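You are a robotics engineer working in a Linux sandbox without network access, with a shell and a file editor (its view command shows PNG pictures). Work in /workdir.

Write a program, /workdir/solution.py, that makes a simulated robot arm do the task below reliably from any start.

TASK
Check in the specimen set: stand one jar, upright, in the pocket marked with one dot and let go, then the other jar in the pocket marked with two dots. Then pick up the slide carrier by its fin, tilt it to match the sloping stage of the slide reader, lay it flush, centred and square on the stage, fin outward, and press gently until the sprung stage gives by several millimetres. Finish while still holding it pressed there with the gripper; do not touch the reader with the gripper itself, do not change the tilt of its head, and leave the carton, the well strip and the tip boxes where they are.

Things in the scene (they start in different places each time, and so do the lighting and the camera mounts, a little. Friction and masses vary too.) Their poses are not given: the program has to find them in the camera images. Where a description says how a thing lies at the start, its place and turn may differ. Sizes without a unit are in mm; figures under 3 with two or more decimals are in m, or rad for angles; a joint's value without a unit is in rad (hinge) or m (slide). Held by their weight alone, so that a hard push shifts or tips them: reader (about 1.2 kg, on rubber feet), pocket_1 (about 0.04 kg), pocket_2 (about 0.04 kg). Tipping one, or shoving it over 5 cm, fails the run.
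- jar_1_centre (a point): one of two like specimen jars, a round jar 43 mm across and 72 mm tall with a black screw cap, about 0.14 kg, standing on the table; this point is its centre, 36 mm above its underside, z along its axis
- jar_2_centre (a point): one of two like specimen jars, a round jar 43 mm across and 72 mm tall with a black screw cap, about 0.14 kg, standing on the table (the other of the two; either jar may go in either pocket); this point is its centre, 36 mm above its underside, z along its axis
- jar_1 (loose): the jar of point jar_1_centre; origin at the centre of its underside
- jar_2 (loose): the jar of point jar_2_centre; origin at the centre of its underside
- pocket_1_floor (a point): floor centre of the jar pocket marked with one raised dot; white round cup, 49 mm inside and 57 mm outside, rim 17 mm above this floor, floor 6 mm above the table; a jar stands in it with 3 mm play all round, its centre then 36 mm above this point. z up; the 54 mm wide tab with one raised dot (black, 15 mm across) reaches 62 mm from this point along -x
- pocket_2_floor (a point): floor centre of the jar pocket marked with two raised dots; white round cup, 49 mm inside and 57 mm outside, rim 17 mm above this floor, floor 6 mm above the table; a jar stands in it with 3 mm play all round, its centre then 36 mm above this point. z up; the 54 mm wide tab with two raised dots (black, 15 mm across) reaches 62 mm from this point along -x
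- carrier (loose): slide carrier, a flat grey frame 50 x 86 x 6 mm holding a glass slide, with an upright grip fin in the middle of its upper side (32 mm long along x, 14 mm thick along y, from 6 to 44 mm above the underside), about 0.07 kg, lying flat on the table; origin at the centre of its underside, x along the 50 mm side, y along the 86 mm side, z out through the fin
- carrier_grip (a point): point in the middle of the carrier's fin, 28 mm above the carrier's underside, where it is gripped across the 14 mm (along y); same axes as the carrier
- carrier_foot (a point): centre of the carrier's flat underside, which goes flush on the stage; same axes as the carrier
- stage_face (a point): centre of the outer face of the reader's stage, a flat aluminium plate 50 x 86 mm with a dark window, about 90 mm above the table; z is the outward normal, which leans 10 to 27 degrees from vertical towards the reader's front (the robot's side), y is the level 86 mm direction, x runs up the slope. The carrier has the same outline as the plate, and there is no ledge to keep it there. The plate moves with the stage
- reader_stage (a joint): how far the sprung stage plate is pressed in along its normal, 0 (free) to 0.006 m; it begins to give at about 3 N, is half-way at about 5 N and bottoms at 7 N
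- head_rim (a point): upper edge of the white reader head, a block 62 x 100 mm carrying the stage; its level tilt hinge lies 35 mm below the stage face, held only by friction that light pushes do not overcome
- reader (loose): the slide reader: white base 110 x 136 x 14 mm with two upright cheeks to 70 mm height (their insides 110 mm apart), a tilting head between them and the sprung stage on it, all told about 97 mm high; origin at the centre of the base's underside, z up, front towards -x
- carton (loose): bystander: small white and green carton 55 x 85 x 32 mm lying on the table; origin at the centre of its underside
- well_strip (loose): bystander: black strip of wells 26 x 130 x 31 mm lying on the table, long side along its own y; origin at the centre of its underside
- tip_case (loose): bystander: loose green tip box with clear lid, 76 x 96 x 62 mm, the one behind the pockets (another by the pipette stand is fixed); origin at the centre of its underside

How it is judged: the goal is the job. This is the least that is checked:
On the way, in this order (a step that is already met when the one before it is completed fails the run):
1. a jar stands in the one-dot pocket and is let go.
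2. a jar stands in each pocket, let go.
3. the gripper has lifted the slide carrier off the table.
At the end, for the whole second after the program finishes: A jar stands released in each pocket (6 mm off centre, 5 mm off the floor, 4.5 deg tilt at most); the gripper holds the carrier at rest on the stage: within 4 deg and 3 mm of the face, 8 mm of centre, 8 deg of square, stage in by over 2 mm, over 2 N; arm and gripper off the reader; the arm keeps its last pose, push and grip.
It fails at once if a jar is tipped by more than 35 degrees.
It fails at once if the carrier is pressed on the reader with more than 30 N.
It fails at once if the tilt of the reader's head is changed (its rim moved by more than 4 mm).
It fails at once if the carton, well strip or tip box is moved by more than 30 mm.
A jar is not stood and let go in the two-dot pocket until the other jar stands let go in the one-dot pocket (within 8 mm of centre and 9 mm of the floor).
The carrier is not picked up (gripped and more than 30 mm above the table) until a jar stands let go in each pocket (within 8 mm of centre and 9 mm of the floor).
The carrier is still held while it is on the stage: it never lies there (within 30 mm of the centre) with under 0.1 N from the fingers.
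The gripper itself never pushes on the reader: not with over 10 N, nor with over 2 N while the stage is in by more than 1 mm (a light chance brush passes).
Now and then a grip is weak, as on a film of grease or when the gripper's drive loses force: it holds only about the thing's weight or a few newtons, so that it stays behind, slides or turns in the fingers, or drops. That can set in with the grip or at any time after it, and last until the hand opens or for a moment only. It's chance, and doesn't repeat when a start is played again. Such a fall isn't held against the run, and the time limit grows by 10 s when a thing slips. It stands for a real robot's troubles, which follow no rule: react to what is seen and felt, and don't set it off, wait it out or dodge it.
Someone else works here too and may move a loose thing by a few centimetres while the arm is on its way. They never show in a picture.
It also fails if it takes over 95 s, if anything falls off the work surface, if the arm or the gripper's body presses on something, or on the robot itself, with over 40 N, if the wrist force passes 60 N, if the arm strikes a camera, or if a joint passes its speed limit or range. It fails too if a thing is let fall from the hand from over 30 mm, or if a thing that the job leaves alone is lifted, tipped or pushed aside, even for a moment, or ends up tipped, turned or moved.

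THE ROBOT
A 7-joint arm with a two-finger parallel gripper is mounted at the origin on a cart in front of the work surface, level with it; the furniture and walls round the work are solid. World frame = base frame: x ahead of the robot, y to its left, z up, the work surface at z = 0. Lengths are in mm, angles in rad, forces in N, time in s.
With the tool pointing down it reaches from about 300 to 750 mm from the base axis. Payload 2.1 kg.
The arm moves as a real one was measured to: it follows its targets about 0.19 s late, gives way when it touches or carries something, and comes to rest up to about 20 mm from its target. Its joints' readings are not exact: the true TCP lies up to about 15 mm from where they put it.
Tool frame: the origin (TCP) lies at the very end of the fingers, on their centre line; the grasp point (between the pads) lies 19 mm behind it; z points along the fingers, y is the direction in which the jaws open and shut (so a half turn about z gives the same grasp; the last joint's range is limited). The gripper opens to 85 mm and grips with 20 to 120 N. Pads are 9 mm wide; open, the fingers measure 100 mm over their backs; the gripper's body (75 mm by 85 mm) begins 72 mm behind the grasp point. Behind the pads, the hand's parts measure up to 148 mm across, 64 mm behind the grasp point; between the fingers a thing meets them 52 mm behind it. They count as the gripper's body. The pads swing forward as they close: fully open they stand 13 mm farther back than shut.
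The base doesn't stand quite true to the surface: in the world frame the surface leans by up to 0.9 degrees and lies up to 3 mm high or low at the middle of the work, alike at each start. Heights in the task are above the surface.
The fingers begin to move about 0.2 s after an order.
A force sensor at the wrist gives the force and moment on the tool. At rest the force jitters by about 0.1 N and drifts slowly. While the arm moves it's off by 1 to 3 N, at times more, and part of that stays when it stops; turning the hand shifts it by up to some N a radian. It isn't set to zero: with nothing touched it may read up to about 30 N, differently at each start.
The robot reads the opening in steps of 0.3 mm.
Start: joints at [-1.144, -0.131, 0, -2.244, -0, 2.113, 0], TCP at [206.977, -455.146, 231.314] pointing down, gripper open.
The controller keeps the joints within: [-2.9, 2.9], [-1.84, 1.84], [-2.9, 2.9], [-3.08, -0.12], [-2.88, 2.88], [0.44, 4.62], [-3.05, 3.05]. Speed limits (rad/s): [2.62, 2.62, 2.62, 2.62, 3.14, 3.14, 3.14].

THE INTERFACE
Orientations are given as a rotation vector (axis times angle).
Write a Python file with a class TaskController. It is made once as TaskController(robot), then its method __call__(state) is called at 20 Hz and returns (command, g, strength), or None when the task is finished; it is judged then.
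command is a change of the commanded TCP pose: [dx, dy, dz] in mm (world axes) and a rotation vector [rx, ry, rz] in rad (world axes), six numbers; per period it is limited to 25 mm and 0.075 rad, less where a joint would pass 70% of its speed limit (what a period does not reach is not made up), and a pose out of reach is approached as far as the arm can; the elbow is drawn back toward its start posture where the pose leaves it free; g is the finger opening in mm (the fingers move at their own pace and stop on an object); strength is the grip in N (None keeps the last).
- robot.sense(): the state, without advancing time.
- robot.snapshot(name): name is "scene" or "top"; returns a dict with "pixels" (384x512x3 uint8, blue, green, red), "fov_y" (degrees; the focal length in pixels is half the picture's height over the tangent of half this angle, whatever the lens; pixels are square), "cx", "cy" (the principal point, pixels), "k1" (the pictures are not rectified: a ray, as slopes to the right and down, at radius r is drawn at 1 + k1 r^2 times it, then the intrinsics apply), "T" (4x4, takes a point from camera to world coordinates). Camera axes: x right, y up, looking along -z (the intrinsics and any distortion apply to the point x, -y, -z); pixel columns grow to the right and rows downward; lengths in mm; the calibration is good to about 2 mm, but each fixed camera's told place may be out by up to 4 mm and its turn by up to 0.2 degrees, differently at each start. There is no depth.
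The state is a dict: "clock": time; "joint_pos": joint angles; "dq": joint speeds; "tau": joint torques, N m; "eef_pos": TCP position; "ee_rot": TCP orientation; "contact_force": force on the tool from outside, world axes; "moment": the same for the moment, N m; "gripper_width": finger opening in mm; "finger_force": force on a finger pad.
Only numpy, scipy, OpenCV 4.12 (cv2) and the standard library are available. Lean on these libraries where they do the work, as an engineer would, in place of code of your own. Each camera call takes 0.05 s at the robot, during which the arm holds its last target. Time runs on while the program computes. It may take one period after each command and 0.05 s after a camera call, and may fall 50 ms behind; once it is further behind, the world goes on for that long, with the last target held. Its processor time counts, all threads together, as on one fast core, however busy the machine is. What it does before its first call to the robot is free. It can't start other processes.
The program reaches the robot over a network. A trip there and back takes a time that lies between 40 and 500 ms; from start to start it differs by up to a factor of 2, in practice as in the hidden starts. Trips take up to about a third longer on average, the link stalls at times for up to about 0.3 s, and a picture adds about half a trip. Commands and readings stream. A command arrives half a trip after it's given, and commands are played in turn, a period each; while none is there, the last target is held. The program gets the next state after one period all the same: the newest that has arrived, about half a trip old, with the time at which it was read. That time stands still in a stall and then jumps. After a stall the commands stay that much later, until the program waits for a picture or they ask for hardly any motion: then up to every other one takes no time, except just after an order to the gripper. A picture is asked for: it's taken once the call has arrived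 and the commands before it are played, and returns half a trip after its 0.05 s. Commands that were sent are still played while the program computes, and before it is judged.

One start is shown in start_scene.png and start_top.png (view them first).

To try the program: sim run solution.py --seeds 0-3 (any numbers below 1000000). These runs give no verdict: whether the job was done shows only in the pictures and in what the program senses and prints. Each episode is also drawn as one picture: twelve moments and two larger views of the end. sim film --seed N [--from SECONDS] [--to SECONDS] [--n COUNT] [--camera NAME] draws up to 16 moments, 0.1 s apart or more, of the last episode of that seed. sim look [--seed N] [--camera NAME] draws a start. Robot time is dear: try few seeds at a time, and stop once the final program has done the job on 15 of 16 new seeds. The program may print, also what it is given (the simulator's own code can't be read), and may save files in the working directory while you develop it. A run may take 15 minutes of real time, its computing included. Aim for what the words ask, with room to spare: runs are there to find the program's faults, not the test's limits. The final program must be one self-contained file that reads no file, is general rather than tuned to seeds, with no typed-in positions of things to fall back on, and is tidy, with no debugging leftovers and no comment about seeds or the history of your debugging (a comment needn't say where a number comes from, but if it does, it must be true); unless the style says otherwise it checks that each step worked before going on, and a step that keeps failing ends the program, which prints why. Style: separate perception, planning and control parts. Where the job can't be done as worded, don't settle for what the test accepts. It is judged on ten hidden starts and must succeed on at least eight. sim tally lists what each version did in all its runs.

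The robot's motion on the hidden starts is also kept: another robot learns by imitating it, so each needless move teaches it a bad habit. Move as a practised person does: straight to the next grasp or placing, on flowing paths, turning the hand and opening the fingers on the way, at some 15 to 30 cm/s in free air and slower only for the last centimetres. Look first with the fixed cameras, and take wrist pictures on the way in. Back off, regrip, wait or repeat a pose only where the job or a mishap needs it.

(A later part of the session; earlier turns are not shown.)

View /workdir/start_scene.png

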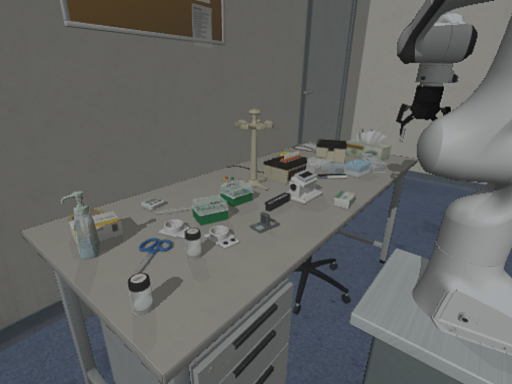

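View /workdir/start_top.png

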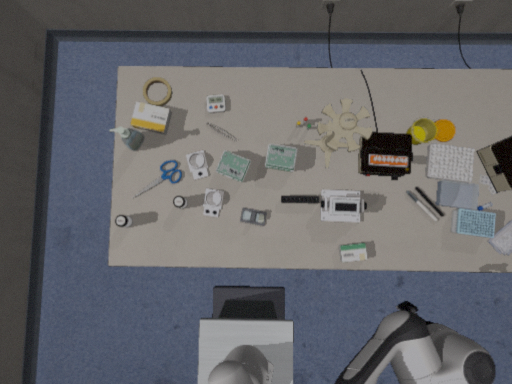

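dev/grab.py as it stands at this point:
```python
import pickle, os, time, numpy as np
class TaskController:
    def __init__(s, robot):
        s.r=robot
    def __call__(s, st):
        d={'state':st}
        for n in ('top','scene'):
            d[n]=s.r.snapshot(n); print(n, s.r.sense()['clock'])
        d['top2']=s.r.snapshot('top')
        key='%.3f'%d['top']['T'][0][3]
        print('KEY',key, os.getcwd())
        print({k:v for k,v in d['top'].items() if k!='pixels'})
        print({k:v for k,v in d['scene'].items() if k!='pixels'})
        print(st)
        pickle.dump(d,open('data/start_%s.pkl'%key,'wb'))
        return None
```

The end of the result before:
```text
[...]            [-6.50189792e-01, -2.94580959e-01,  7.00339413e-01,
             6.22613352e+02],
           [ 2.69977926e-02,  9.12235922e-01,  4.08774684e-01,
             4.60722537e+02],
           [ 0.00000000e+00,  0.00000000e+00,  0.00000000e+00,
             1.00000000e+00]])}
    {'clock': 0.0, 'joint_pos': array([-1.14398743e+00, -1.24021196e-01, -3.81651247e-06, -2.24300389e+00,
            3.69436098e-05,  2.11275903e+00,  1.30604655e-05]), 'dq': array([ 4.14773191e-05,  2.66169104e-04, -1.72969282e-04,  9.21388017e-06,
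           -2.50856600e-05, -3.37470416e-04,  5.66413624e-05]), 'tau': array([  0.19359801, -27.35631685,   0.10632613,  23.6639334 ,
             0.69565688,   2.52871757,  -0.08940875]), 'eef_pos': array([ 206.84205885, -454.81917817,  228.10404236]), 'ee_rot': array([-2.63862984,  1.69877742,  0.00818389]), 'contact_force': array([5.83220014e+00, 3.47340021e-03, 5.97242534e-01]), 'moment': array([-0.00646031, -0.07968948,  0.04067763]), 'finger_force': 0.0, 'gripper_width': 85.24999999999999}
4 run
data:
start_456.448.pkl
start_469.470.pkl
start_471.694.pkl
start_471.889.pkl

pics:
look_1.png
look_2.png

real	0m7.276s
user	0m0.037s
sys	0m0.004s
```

```bash
cd /workdir; mv data/start_469.470.pkl data/s0.pkl; mv data/start_471.694.pkl data/s1.pkl; mv data/start_456.448.pkl data/s2.pkl; mv data/start_471.889.pkl data/s3.pkl
sim run dev/grab.py --seeds 4-19 > /tmp/g.txt; awk '/^seed/{s=$2; sub(":","",s)} /KEY/{print "mv data/start_"$2".pkl data/s"s".pkl"}' /tmp/g.txt | sh; ls data; grep -E "^    (top|scene)" /tmp/g.txt | paste - - ; grep -o "'fov_y.*k1': [0-9.]*" /tmp/g.txt | sort | uniq -c
python3 -c "
import cv2,pickle,numpy as np
D=[pickle.load(open('data/s%d.pkl'%i,'rb')) for i in range(20)]
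def mont(L,n): return np.vstack([np.hstack(L[i:i+n]) for i in range(0,len(L),n)])
cv2.imwrite('/tmp/a.png',mont([cv2.resize(d['top']['pixels'][115:285,95:405],None,fx=1.6,fy=1.6,interpolation=cv2.INTER_CUBIC) for d in D],4))
cv2.imwrite('/tmp/b.png',mont([cv2.resize(d['scene']['pixels'][150:330,90:400],None,fx=1.6,fy=1.6,interpolation=cv2.INTER_CUBIC) for d in D],4))
"
```

View /tmp/a.png

View /tmp/b.png

```text
s0.pkl
s1.pkl
s10.pkl
s11.pkl
s12.pkl
s13.pkl
s14.pkl
s15.pkl
s16.pkl
s17.pkl
s18.pkl
s19.pkl
s2.pkl
s3.pkl
s4.pkl
s5.pkl
s6.pkl
s7.pkl
s8.pkl
s9.pkl
    top 0.1667	    scene 0.4
    top 0.175	    scene 0.3917
    top 0.2	    scene 0.475
    top 0.1583	    scene 0.3667
    top 0.25	    scene 0.5583
    top 0.175	    scene 0.4083
    top 0.15	    scene 0.3583
    top 0.2417	    scene 0.5667
    top 0.175	    scene 0.4
    top 0.1917	    scene 0.4833
    top 0.2167	    scene 0.4833
    top 0.2	    scene 0.4417
    top 0.2	    scene 0.4667
    top 0.225	    scene 0.5333
    top 0.175	    scene 0.4
    top 0.2417	    scene 0.5667
     16 'fov_y': 51.546868916510505, 'cx': 249.42181019815283, 'cy': 187.9383588360433, 'k1': 0.01161681909729736
     16 'fov_y': 66.44910389127911, 'cx': 250.80642537530366, 'cy': 193.14310565689564, 'k1': 0.007080114312552876
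```

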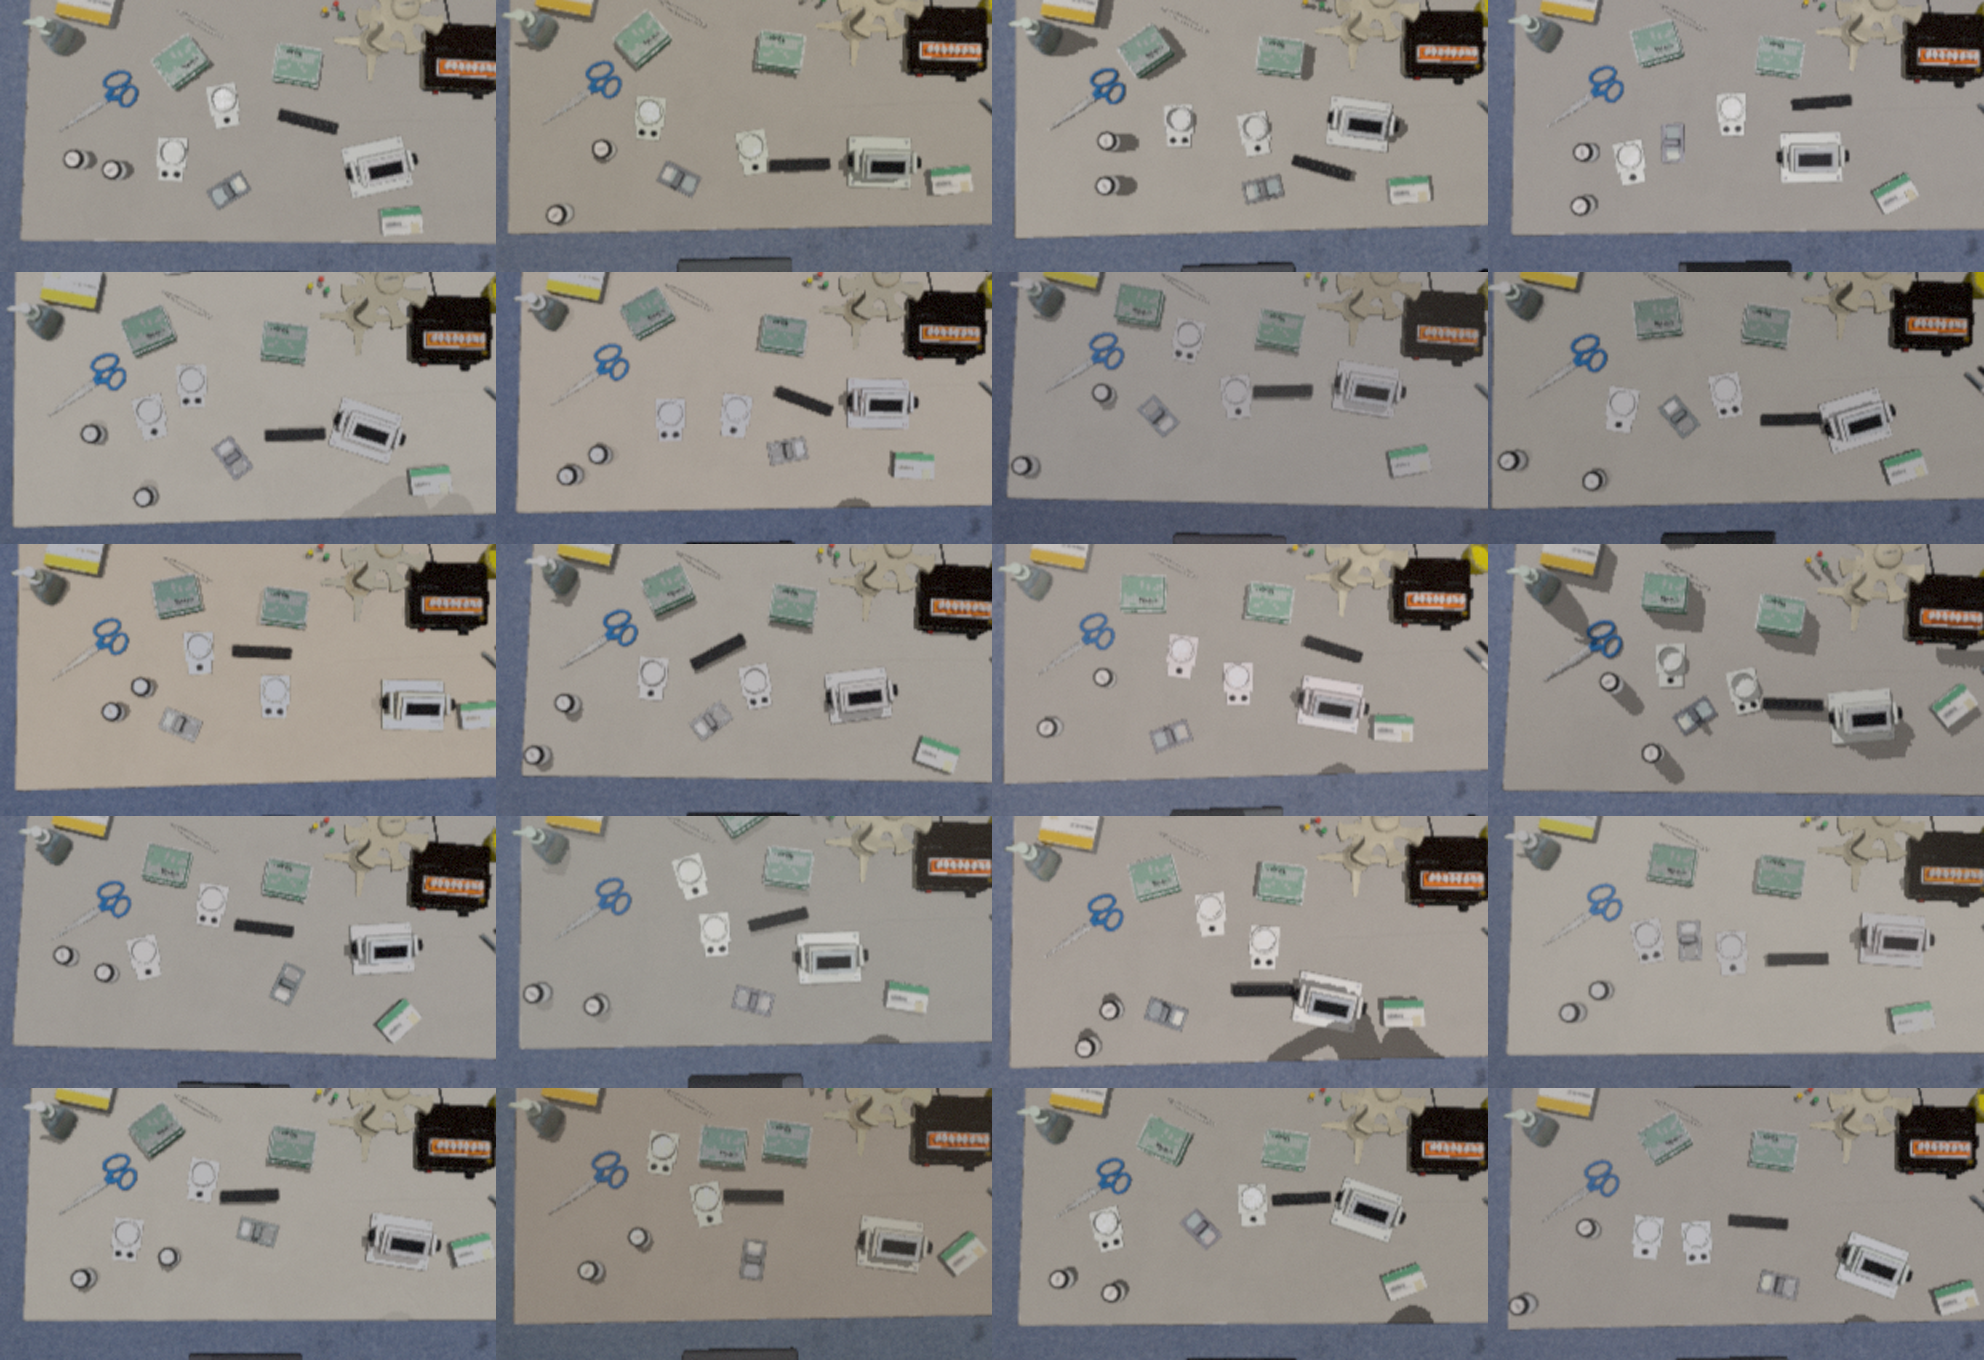

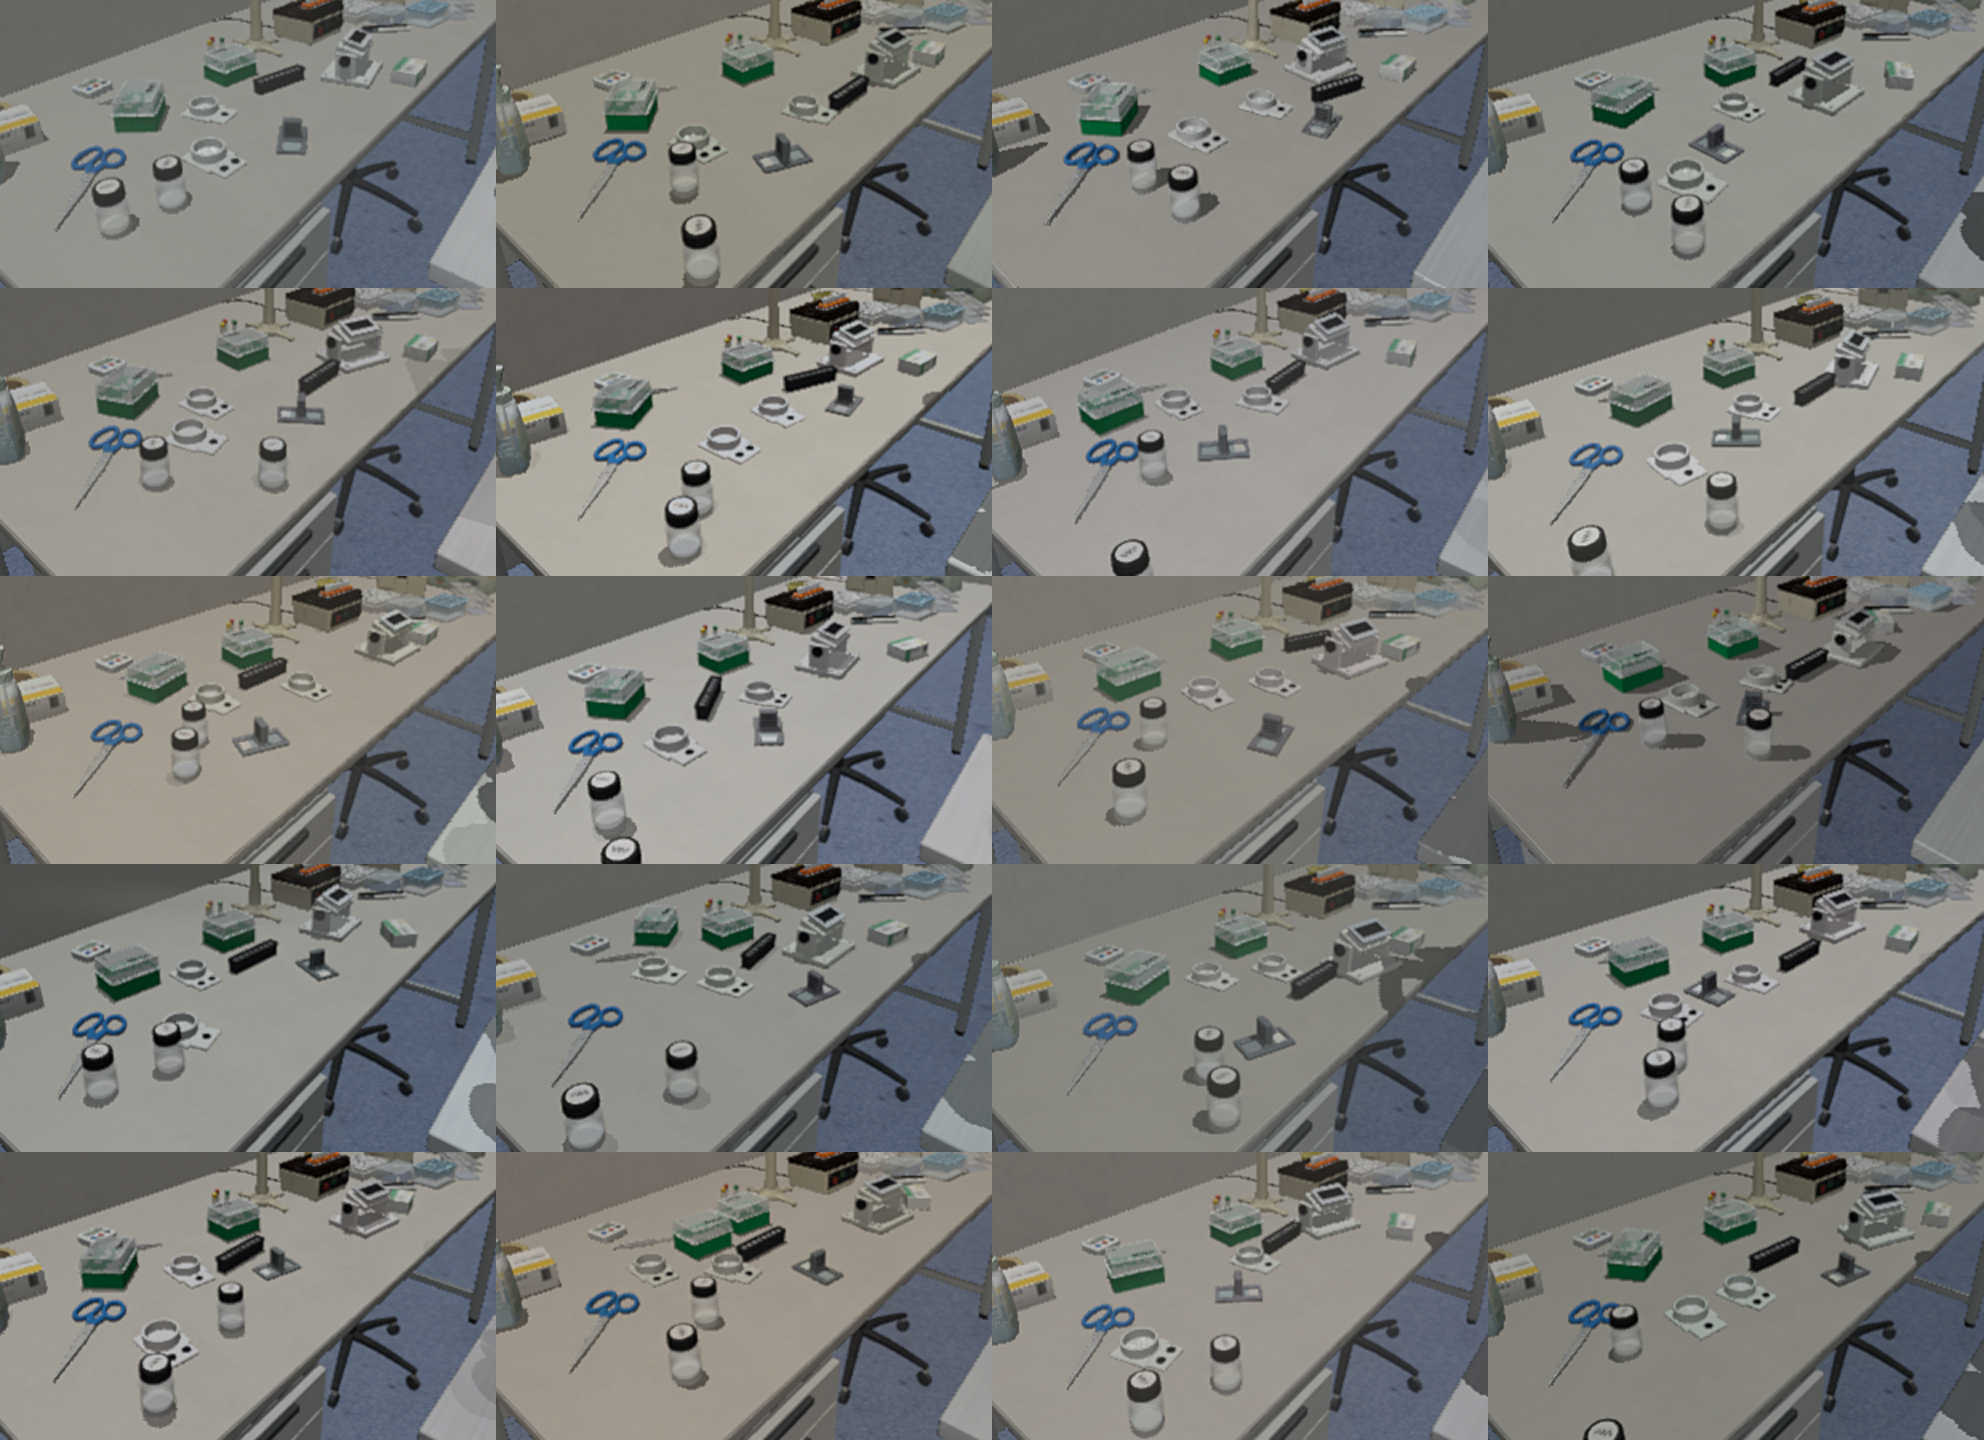

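```bash
cd /workdir; cat > dev/u.py <<'E'
import cv2,pickle,numpy as np
def load(i): return pickle.load(open('/workdir/data/s%d.pkl'%i,'rb'))
def mont(L,n):
    L=list(L)
    while len(L)%n: L.append(np.zeros_like(L[0]))
    return np.vstack([np.hstack(L[i:i+n]) for i in range(0,len(L),n)])
def crop(im,u,v,r,s,g=1.0,interp=cv2.INTER_CUBIC):
    im=cv2.copyMakeBorder(im,300,300,300,300,cv2.BORDER_CONSTANT); u=int(round(u))+300;v=int(round(v))+300
    return cv2.resize(cv2.convertScaleAbs(im[v-r:v+r,u-r:u+r],alpha=g),(s,s),interpolation=interp)
E
cat > dev/probe.py <<'E'
import pickle, numpy as np
from scipy.spatial.transform import Rotation as R
def down(yaw,tilt=0): return R.from_euler('z',yaw)*R.from_euler('y',tilt)*R.from_euler('x',np.pi)
class TaskController:
    def __init__(s, robot):
        s.r=robot; s.g=None; s.log=[]; s.pics=[]; s.w=85
    def __call__(s, st):
        s.st=st
        if s.g is None:
            s.p=np.array([206.977,-455.146,231.314]); s.R=down(-1.144); s.g=s.run()
        c=next(s.g,None)
        s.log.append((st,s.p.copy(),s.R.as_rotvec(),s.w))
        if c is None:
            pickle.dump((s.log,s.pics),open('data/probe_%.3f.pkl'%s.pics[0]['top']['T'][0][3],'wb')); return None
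        return c,s.w,40
    def move(s,p,Rn,T):
        p0,R0=s.p.copy(),s.R; rv=(Rn*R0.inv()).as_rotvec(); n=int(T*20)
        for i in range(1,n+1):
            t=i/n; a=t**3*(10-15*t+6*t*t); pn=p0+a*(np.array(p)-p0); Ri=R.from_rotvec(a*rv)*R0
            c=np.r_[pn-s.p,(Ri*s.R.inv()).as_rotvec()]; s.p,s.R=pn,Ri; yield c
    def wait(s,T):
        for i in range(int(T*20)): yield np.zeros(6)
    def pic(s):
        d={n:s.r.snapshot(n) for n in('top','scene')}; d['state']=s.r.sense(); d['k']=len(s.log); s.pics.append(d)
        st=d['state']; print(round(st['clock'],2),s.p.round(1),(st['eef_pos']-s.p).round(1),np.degrees((R.from_rotvec(st['ee_rot'])*s.R.inv()).as_rotvec()).round(2),st['contact_force'].round(1),st['gripper_width'],st['joint_pos'].round(2))
    def run(s):
        s.pic()
        for p,y,t,w,T in [((450,-250,180),0,-.3,15,2),((450,50,130),0,0,45,2),((400,300,130),0.8,0,85,2),((350,400,130),-.6,0,85,1.5),
              ((260,370,230),.65,0,85,1.5),((260,370,230),-.1,0,85,1),((260,370,230),-.9,0,85,1),((260,370,230),-.9,0,70,.1),((260,370,230),-.9,0,43,.1),((260,370,230),-.9,0,14,.1),
              ((580,150,130),-.7,0,43,2),((480,300,130),-.7,0,85,1.5),((380,50,130),-1.,0,85,1.5)]:
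            s.w=w; yield from s.move(p,down(y,t),T); yield from s.wait(1.0); s.pic()
        for d in [(2,0,0),(2,0,0),(-4,0,0),(0,2,0),(0,2,0),(0,-4,0),(0,0,-2),(0,0,-2),(0,0,4)]:
            yield from s.move(s.p+d,s.R,.2); yield from s.wait(.8); print(d,(s.st['eef_pos']-s.p).round(2))
E
sim run dev/probe.py --seeds 0-1; ls data pics
cd dev; python3 -c "
from u import *
a=cv2.imread('../start_scene.png');b=cv2.imread('../start_top.png')
def T(i,x,y,r): return crop(load(i)['top']['pixels'],95+(x%496)/1.6,115+(y%272)/1.6,r,480,1.2)
def S(i,x,y,r): return crop(load(i)['scene']['pixels'],90+(x%496)/1.6,150+(y%288)/1.6,r,480,1.3)
cv2.imwrite('/tmp/a.png',mont([T(3,1812,157,28),S(3,1825,80,28),T(13,830,957,28),S(13,820,935,28),T(2,1180,126,18),S(18,1146,1348,26),T(14,1166,1014,18),S(14,1264,1040,24),T(5,570,475,14),S(5,683,525,26),S(9,674,745,24),S(7,1736,435,20),T(3,1630,162,18),T(1,680,178,18),S(10,1348,645,28),S(7,1850,362,28)],4))"
```

View /tmp/a.png

```text
seed 0: ran (47.03 s)
  peaks (forces smoothed over 0.04 s; joint_speed as a share of its limit): {'wrist_N': 1.28, 'joint_speed': 0.57}
  printed:
    0.42 [ 207.  -455.1  231.3] [-0.1  0.3 -3.2] [ 0.33  0.15 -0.  ] [  6.3  12.3 -20.7] 85.24999999999999 [-1.14 -0.12 -0.   -2.24 -0.    2.11  0.  ]
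    3.91 [ 450. -250.  180.] [-2.2  2.6 -3.7] [ 0.7   0.96 -0.36] [  5.4  12.1 -21.2] 15.004 [-0.61 -0.17  0.06 -2.52  0.31  2.57 -0.79]
    7.41 [450.  50. 130.] [ 0.2  1.2 -5. ] [ 0.69 -0.81  0.85] [  5.3  12.3 -20.8] 45.01199999999999 [-0.14 -0.12  0.26 -2.54  0.06  2.44  0.05]
    10.93 [400. 300. 130.] [-1.   1.6 -5.3] [ 0.84 -0.44 -0.92] [  5.3  11.1 -20.5] 84.90899999999999 [ 0.43  0.01  0.22 -2.38  0.01  2.41 -0.14]
    13.93 [350. 400. 130.] [ 0.4 -1.  -5.3] [ 0.74 -0.39  4.91] [  5.7  12.2 -20.6] 84.90899999999999 [ 0.72  0.1   0.13 -2.28 -0.01  2.38  1.37]
    16.97 [260. 370. 230.] [ 6.   5.7 -5. ] [-0.05 -0.55  2.76] [  5.2  11.7 -20.9] 84.90899999999999 [ 0.9  -0.25  0.06 -2.39  0.01  2.14  0.25]
    19.44 [260. 370. 230.] [ 7.6  4.5 -5.2] [-0.05 -0.5   4.54] [  5.5  12.2 -20.9] 84.90899999999999 [ 0.87 -0.25  0.08 -2.39  0.01  2.14  0.96]
    21.93 [260. 370. 230.] [ 7.2  4.6 -5.5] [-0.03 -0.43  4.58] [  6.1  12.9 -20.7] 84.90899999999999 [ 0.86 -0.25  0.1  -2.39  0.02  2.14  1.76]
    23.51 [260. 370. 230.] [ 5.8  5.5 -5.4] [ 0.22 -0.12  4.46] [  6.1  12.7 -20.7] 69.905 [ 0.88 -0.25  0.07 -2.39  0.02  2.14  1.76]
    25.32 [260. 370. 230.] [ 4.9  6.  -5.4] [0.38 0.09 4.38] [  6.1  12.6 -20.9] 42.965999999999994 [ 0.9  -0.25  0.05 -2.39  0.02  2.14  1.76]
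    26.9 [260. 370. 230.] [ 4.3  6.4 -5.4] [0.49 0.22 4.33] [  5.9  12.2 -20.7] 13.981 [ 0.92 -0.25  0.04 -2.39  0.02  2.14  1.77]
    30.63 [580. 150. 130.] [-3.5  0.9 -5.7] [0.17 0.32 2.94] [  6.1  12.4 -20.8] 42.965999999999994 [ 0.42  0.28 -0.17 -2.01  0.07  2.28  0.86]
    33.62 [480. 300. 130.] [ 2.5  2.9 -7.4] [-0.04  1.4   4.24] [  5.7  12.7 -20.6] 84.90899999999999 [ 0.56  0.22 -0.01 -2.09  0.02  2.3   1.17]
    36.6 [380.  50. 130.] [ 0.5 -0.1 -3.4] [-0.7   1.33  2.94] [  6.2  12.7 -20.6] 84.90899999999999 [ 0.26 -0.3  -0.13 -2.71 -0.07  2.39  1.14]
    (2, 0, 0) [-0.71 -0.91 -2.98]
    (2, 0, 0) [-2.08 -0.88 -2.57]
    (-4, 0, 0) [ 0.76 -0.5  -3.27]
    (0, 2, 0) [ 0.52 -0.5  -3.18]
    (0, 2, 0) [ 0.24 -0.52 -3.15]
    (0, -4, 0) [ 0.71 -0.25 -3.17]
    (0, 0, -2) [-0.23 -0.45 -2.3 ]
    (0, 0, -2) [-0.72 -0.48 -1.49]
    (0, 0, 4) [-0.7  -0.46 -5.47]
seed 1: ran (47.18 s)
  peaks (forces smoothed over 0.04 s; joint_speed as a share of its limit): {'wrist_N': 1.18, 'joint_speed': 0.57}
  printed:
    0.45 [ 207.  -455.1  231.3] [-0.2  0.3 -3.2] [ 0.32  0.15 -0.  ] [  1.8 -11.8  -5.2] 85.24999999999999 [-1.14 -0.12 -0.   -2.24 -0.    2.11  0.  ]
    3.99 [ 450. -250.  180.] [-2.3  2.6 -3.7] [ 0.7   0.97 -0.37] [  1.9 -10.7  -5.4] 15.004 [-0.61 -0.17  0.06 -2.52  0.31  2.57 -0.79]
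    7.53 [450.  50. 130.] [ 0.2  1.1 -5. ] [ 0.69 -0.82  0.85] [  2.1 -10.9  -5.4] 45.01199999999999 [-0.14 -0.12  0.26 -2.54  0.06  2.44  0.05]
    11.05 [400. 300. 130.] [-1.1  1.6 -5.3] [ 0.85 -0.44 -0.92] [  2.  -10.7  -5.4] 84.90899999999999 [ 0.43  0.01  0.22 -2.38  0.01  2.41 -0.14]
    14.07 [350. 400. 130.] [ 0.4 -1.  -5.3] [ 0.74 -0.39  4.91] [  2.3 -11.1  -5.4] 84.90899999999999 [ 0.72  0.1   0.13 -2.28 -0.01  2.38  1.37]
    17.11 [260. 370. 230.] [ 6.   5.7 -5. ] [-0.05 -0.55  2.76] [  1.6 -10.8  -5.1] 84.90899999999999 [ 0.9  -0.25  0.06 -2.39  0.01  2.14  0.25]
    19.64 [260. 370. 230.] [ 7.6  4.6 -5.2] [-0.05 -0.51  4.54] [  2.3 -11.4  -5.4] 84.90899999999999 [ 0.87 -0.25  0.08 -2.39  0.01  2.14  0.96]
    22.21 [260. 370. 230.] [ 7.2  4.6 -5.5] [-0.03 -0.43  4.58] [  2.1 -11.5  -5.3] 84.90899999999999 [ 0.86 -0.25  0.1  -2.39  0.02  2.14  1.76]
    23.85 [260. 370. 230.] [ 5.8  5.5 -5.4] [ 0.22 -0.12  4.46] [  2.3 -11.3  -5.1] 69.905 [ 0.88 -0.25  0.07 -2.39  0.02  2.14  1.76]
    25.47 [260. 370. 230.] [ 4.9  6.1 -5.4] [0.38 0.08 4.38] [  2.3 -11.2  -5.1] 42.965999999999994 [ 0.9  -0.25  0.05 -2.39  0.02  2.14  1.76]
    27.12 [260. 370. 230.] [ 4.4  6.4 -5.4] [0.49 0.22 4.33] [  2.4 -11.4  -5.3] 13.981 [ 0.92 -0.25  0.04 -2.39  0.02  2.14  1.77]
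    30.64 [580. 150. 130.] [-3.3  1.  -6.1] [0.16 0.33 2.95] [  2.2 -11.1  -5.3] 42.965999999999994 [ 0.42  0.28 -0.17 -2.01  0.07  2.28  0.86]
    33.69 [480. 300. 130.] [ 2.4  2.8 -7.4] [-0.04  1.4   4.24] [  1.8 -11.4  -5.1] 84.90899999999999 [ 0.56  0.22 -0.01 -2.09  0.02  2.3   1.17]
    36.72 [380.  50. 130.] [ 0.5 -0.1 -3.4] [-0.7   1.33  2.94] [  1.9 -11.7  -5.4] 84.90899999999999 [ 0.26 -0.3  -0.13 -2.71 -0.07  2.39  1.14]
    (2, 0, 0) [-0.7  -0.92 -2.99]
    (2, 0, 0) [-2.08 -0.88 -2.57]
    (-4, 0, 0) [ 0.76 -0.54 -3.27]
    (0, 2, 0) [ 0.51 -0.5  -3.19]
    (0, 2, 0) [ 0.27 -0.5  -3.14]
    (0, -4, 0) [ 0.71 -0.22 -3.16]
    (0, 0, -2) [-0.22 -0.46 -2.31]
    (0, 0, -2) [-0.72 -0.47 -1.49]
    (0, 0, 4) [-0.73 -0.45 -5.5 ]
seed 0 drawn, picture: /workdir/pics/film_22_0.png
seed 1 drawn, picture: /workdir/pics/film_22_1.png
2 run
data:
probe_469.470.pkl
probe_471.694.pkl
s0.pkl
s1.pkl
s10.pkl
s11.pkl
s12.pkl
s13.pkl
s14.pkl
s15.pkl
s16.pkl
s17.pkl
s18.pkl
s19.pkl
s2.pkl
s3.pkl
s4.pkl
s5.pkl
s6.pkl
s7.pkl
s8.pkl
s9.pkl

pics:
film_22_0.png
film_22_1.png
look_1.png
look_2.png
```

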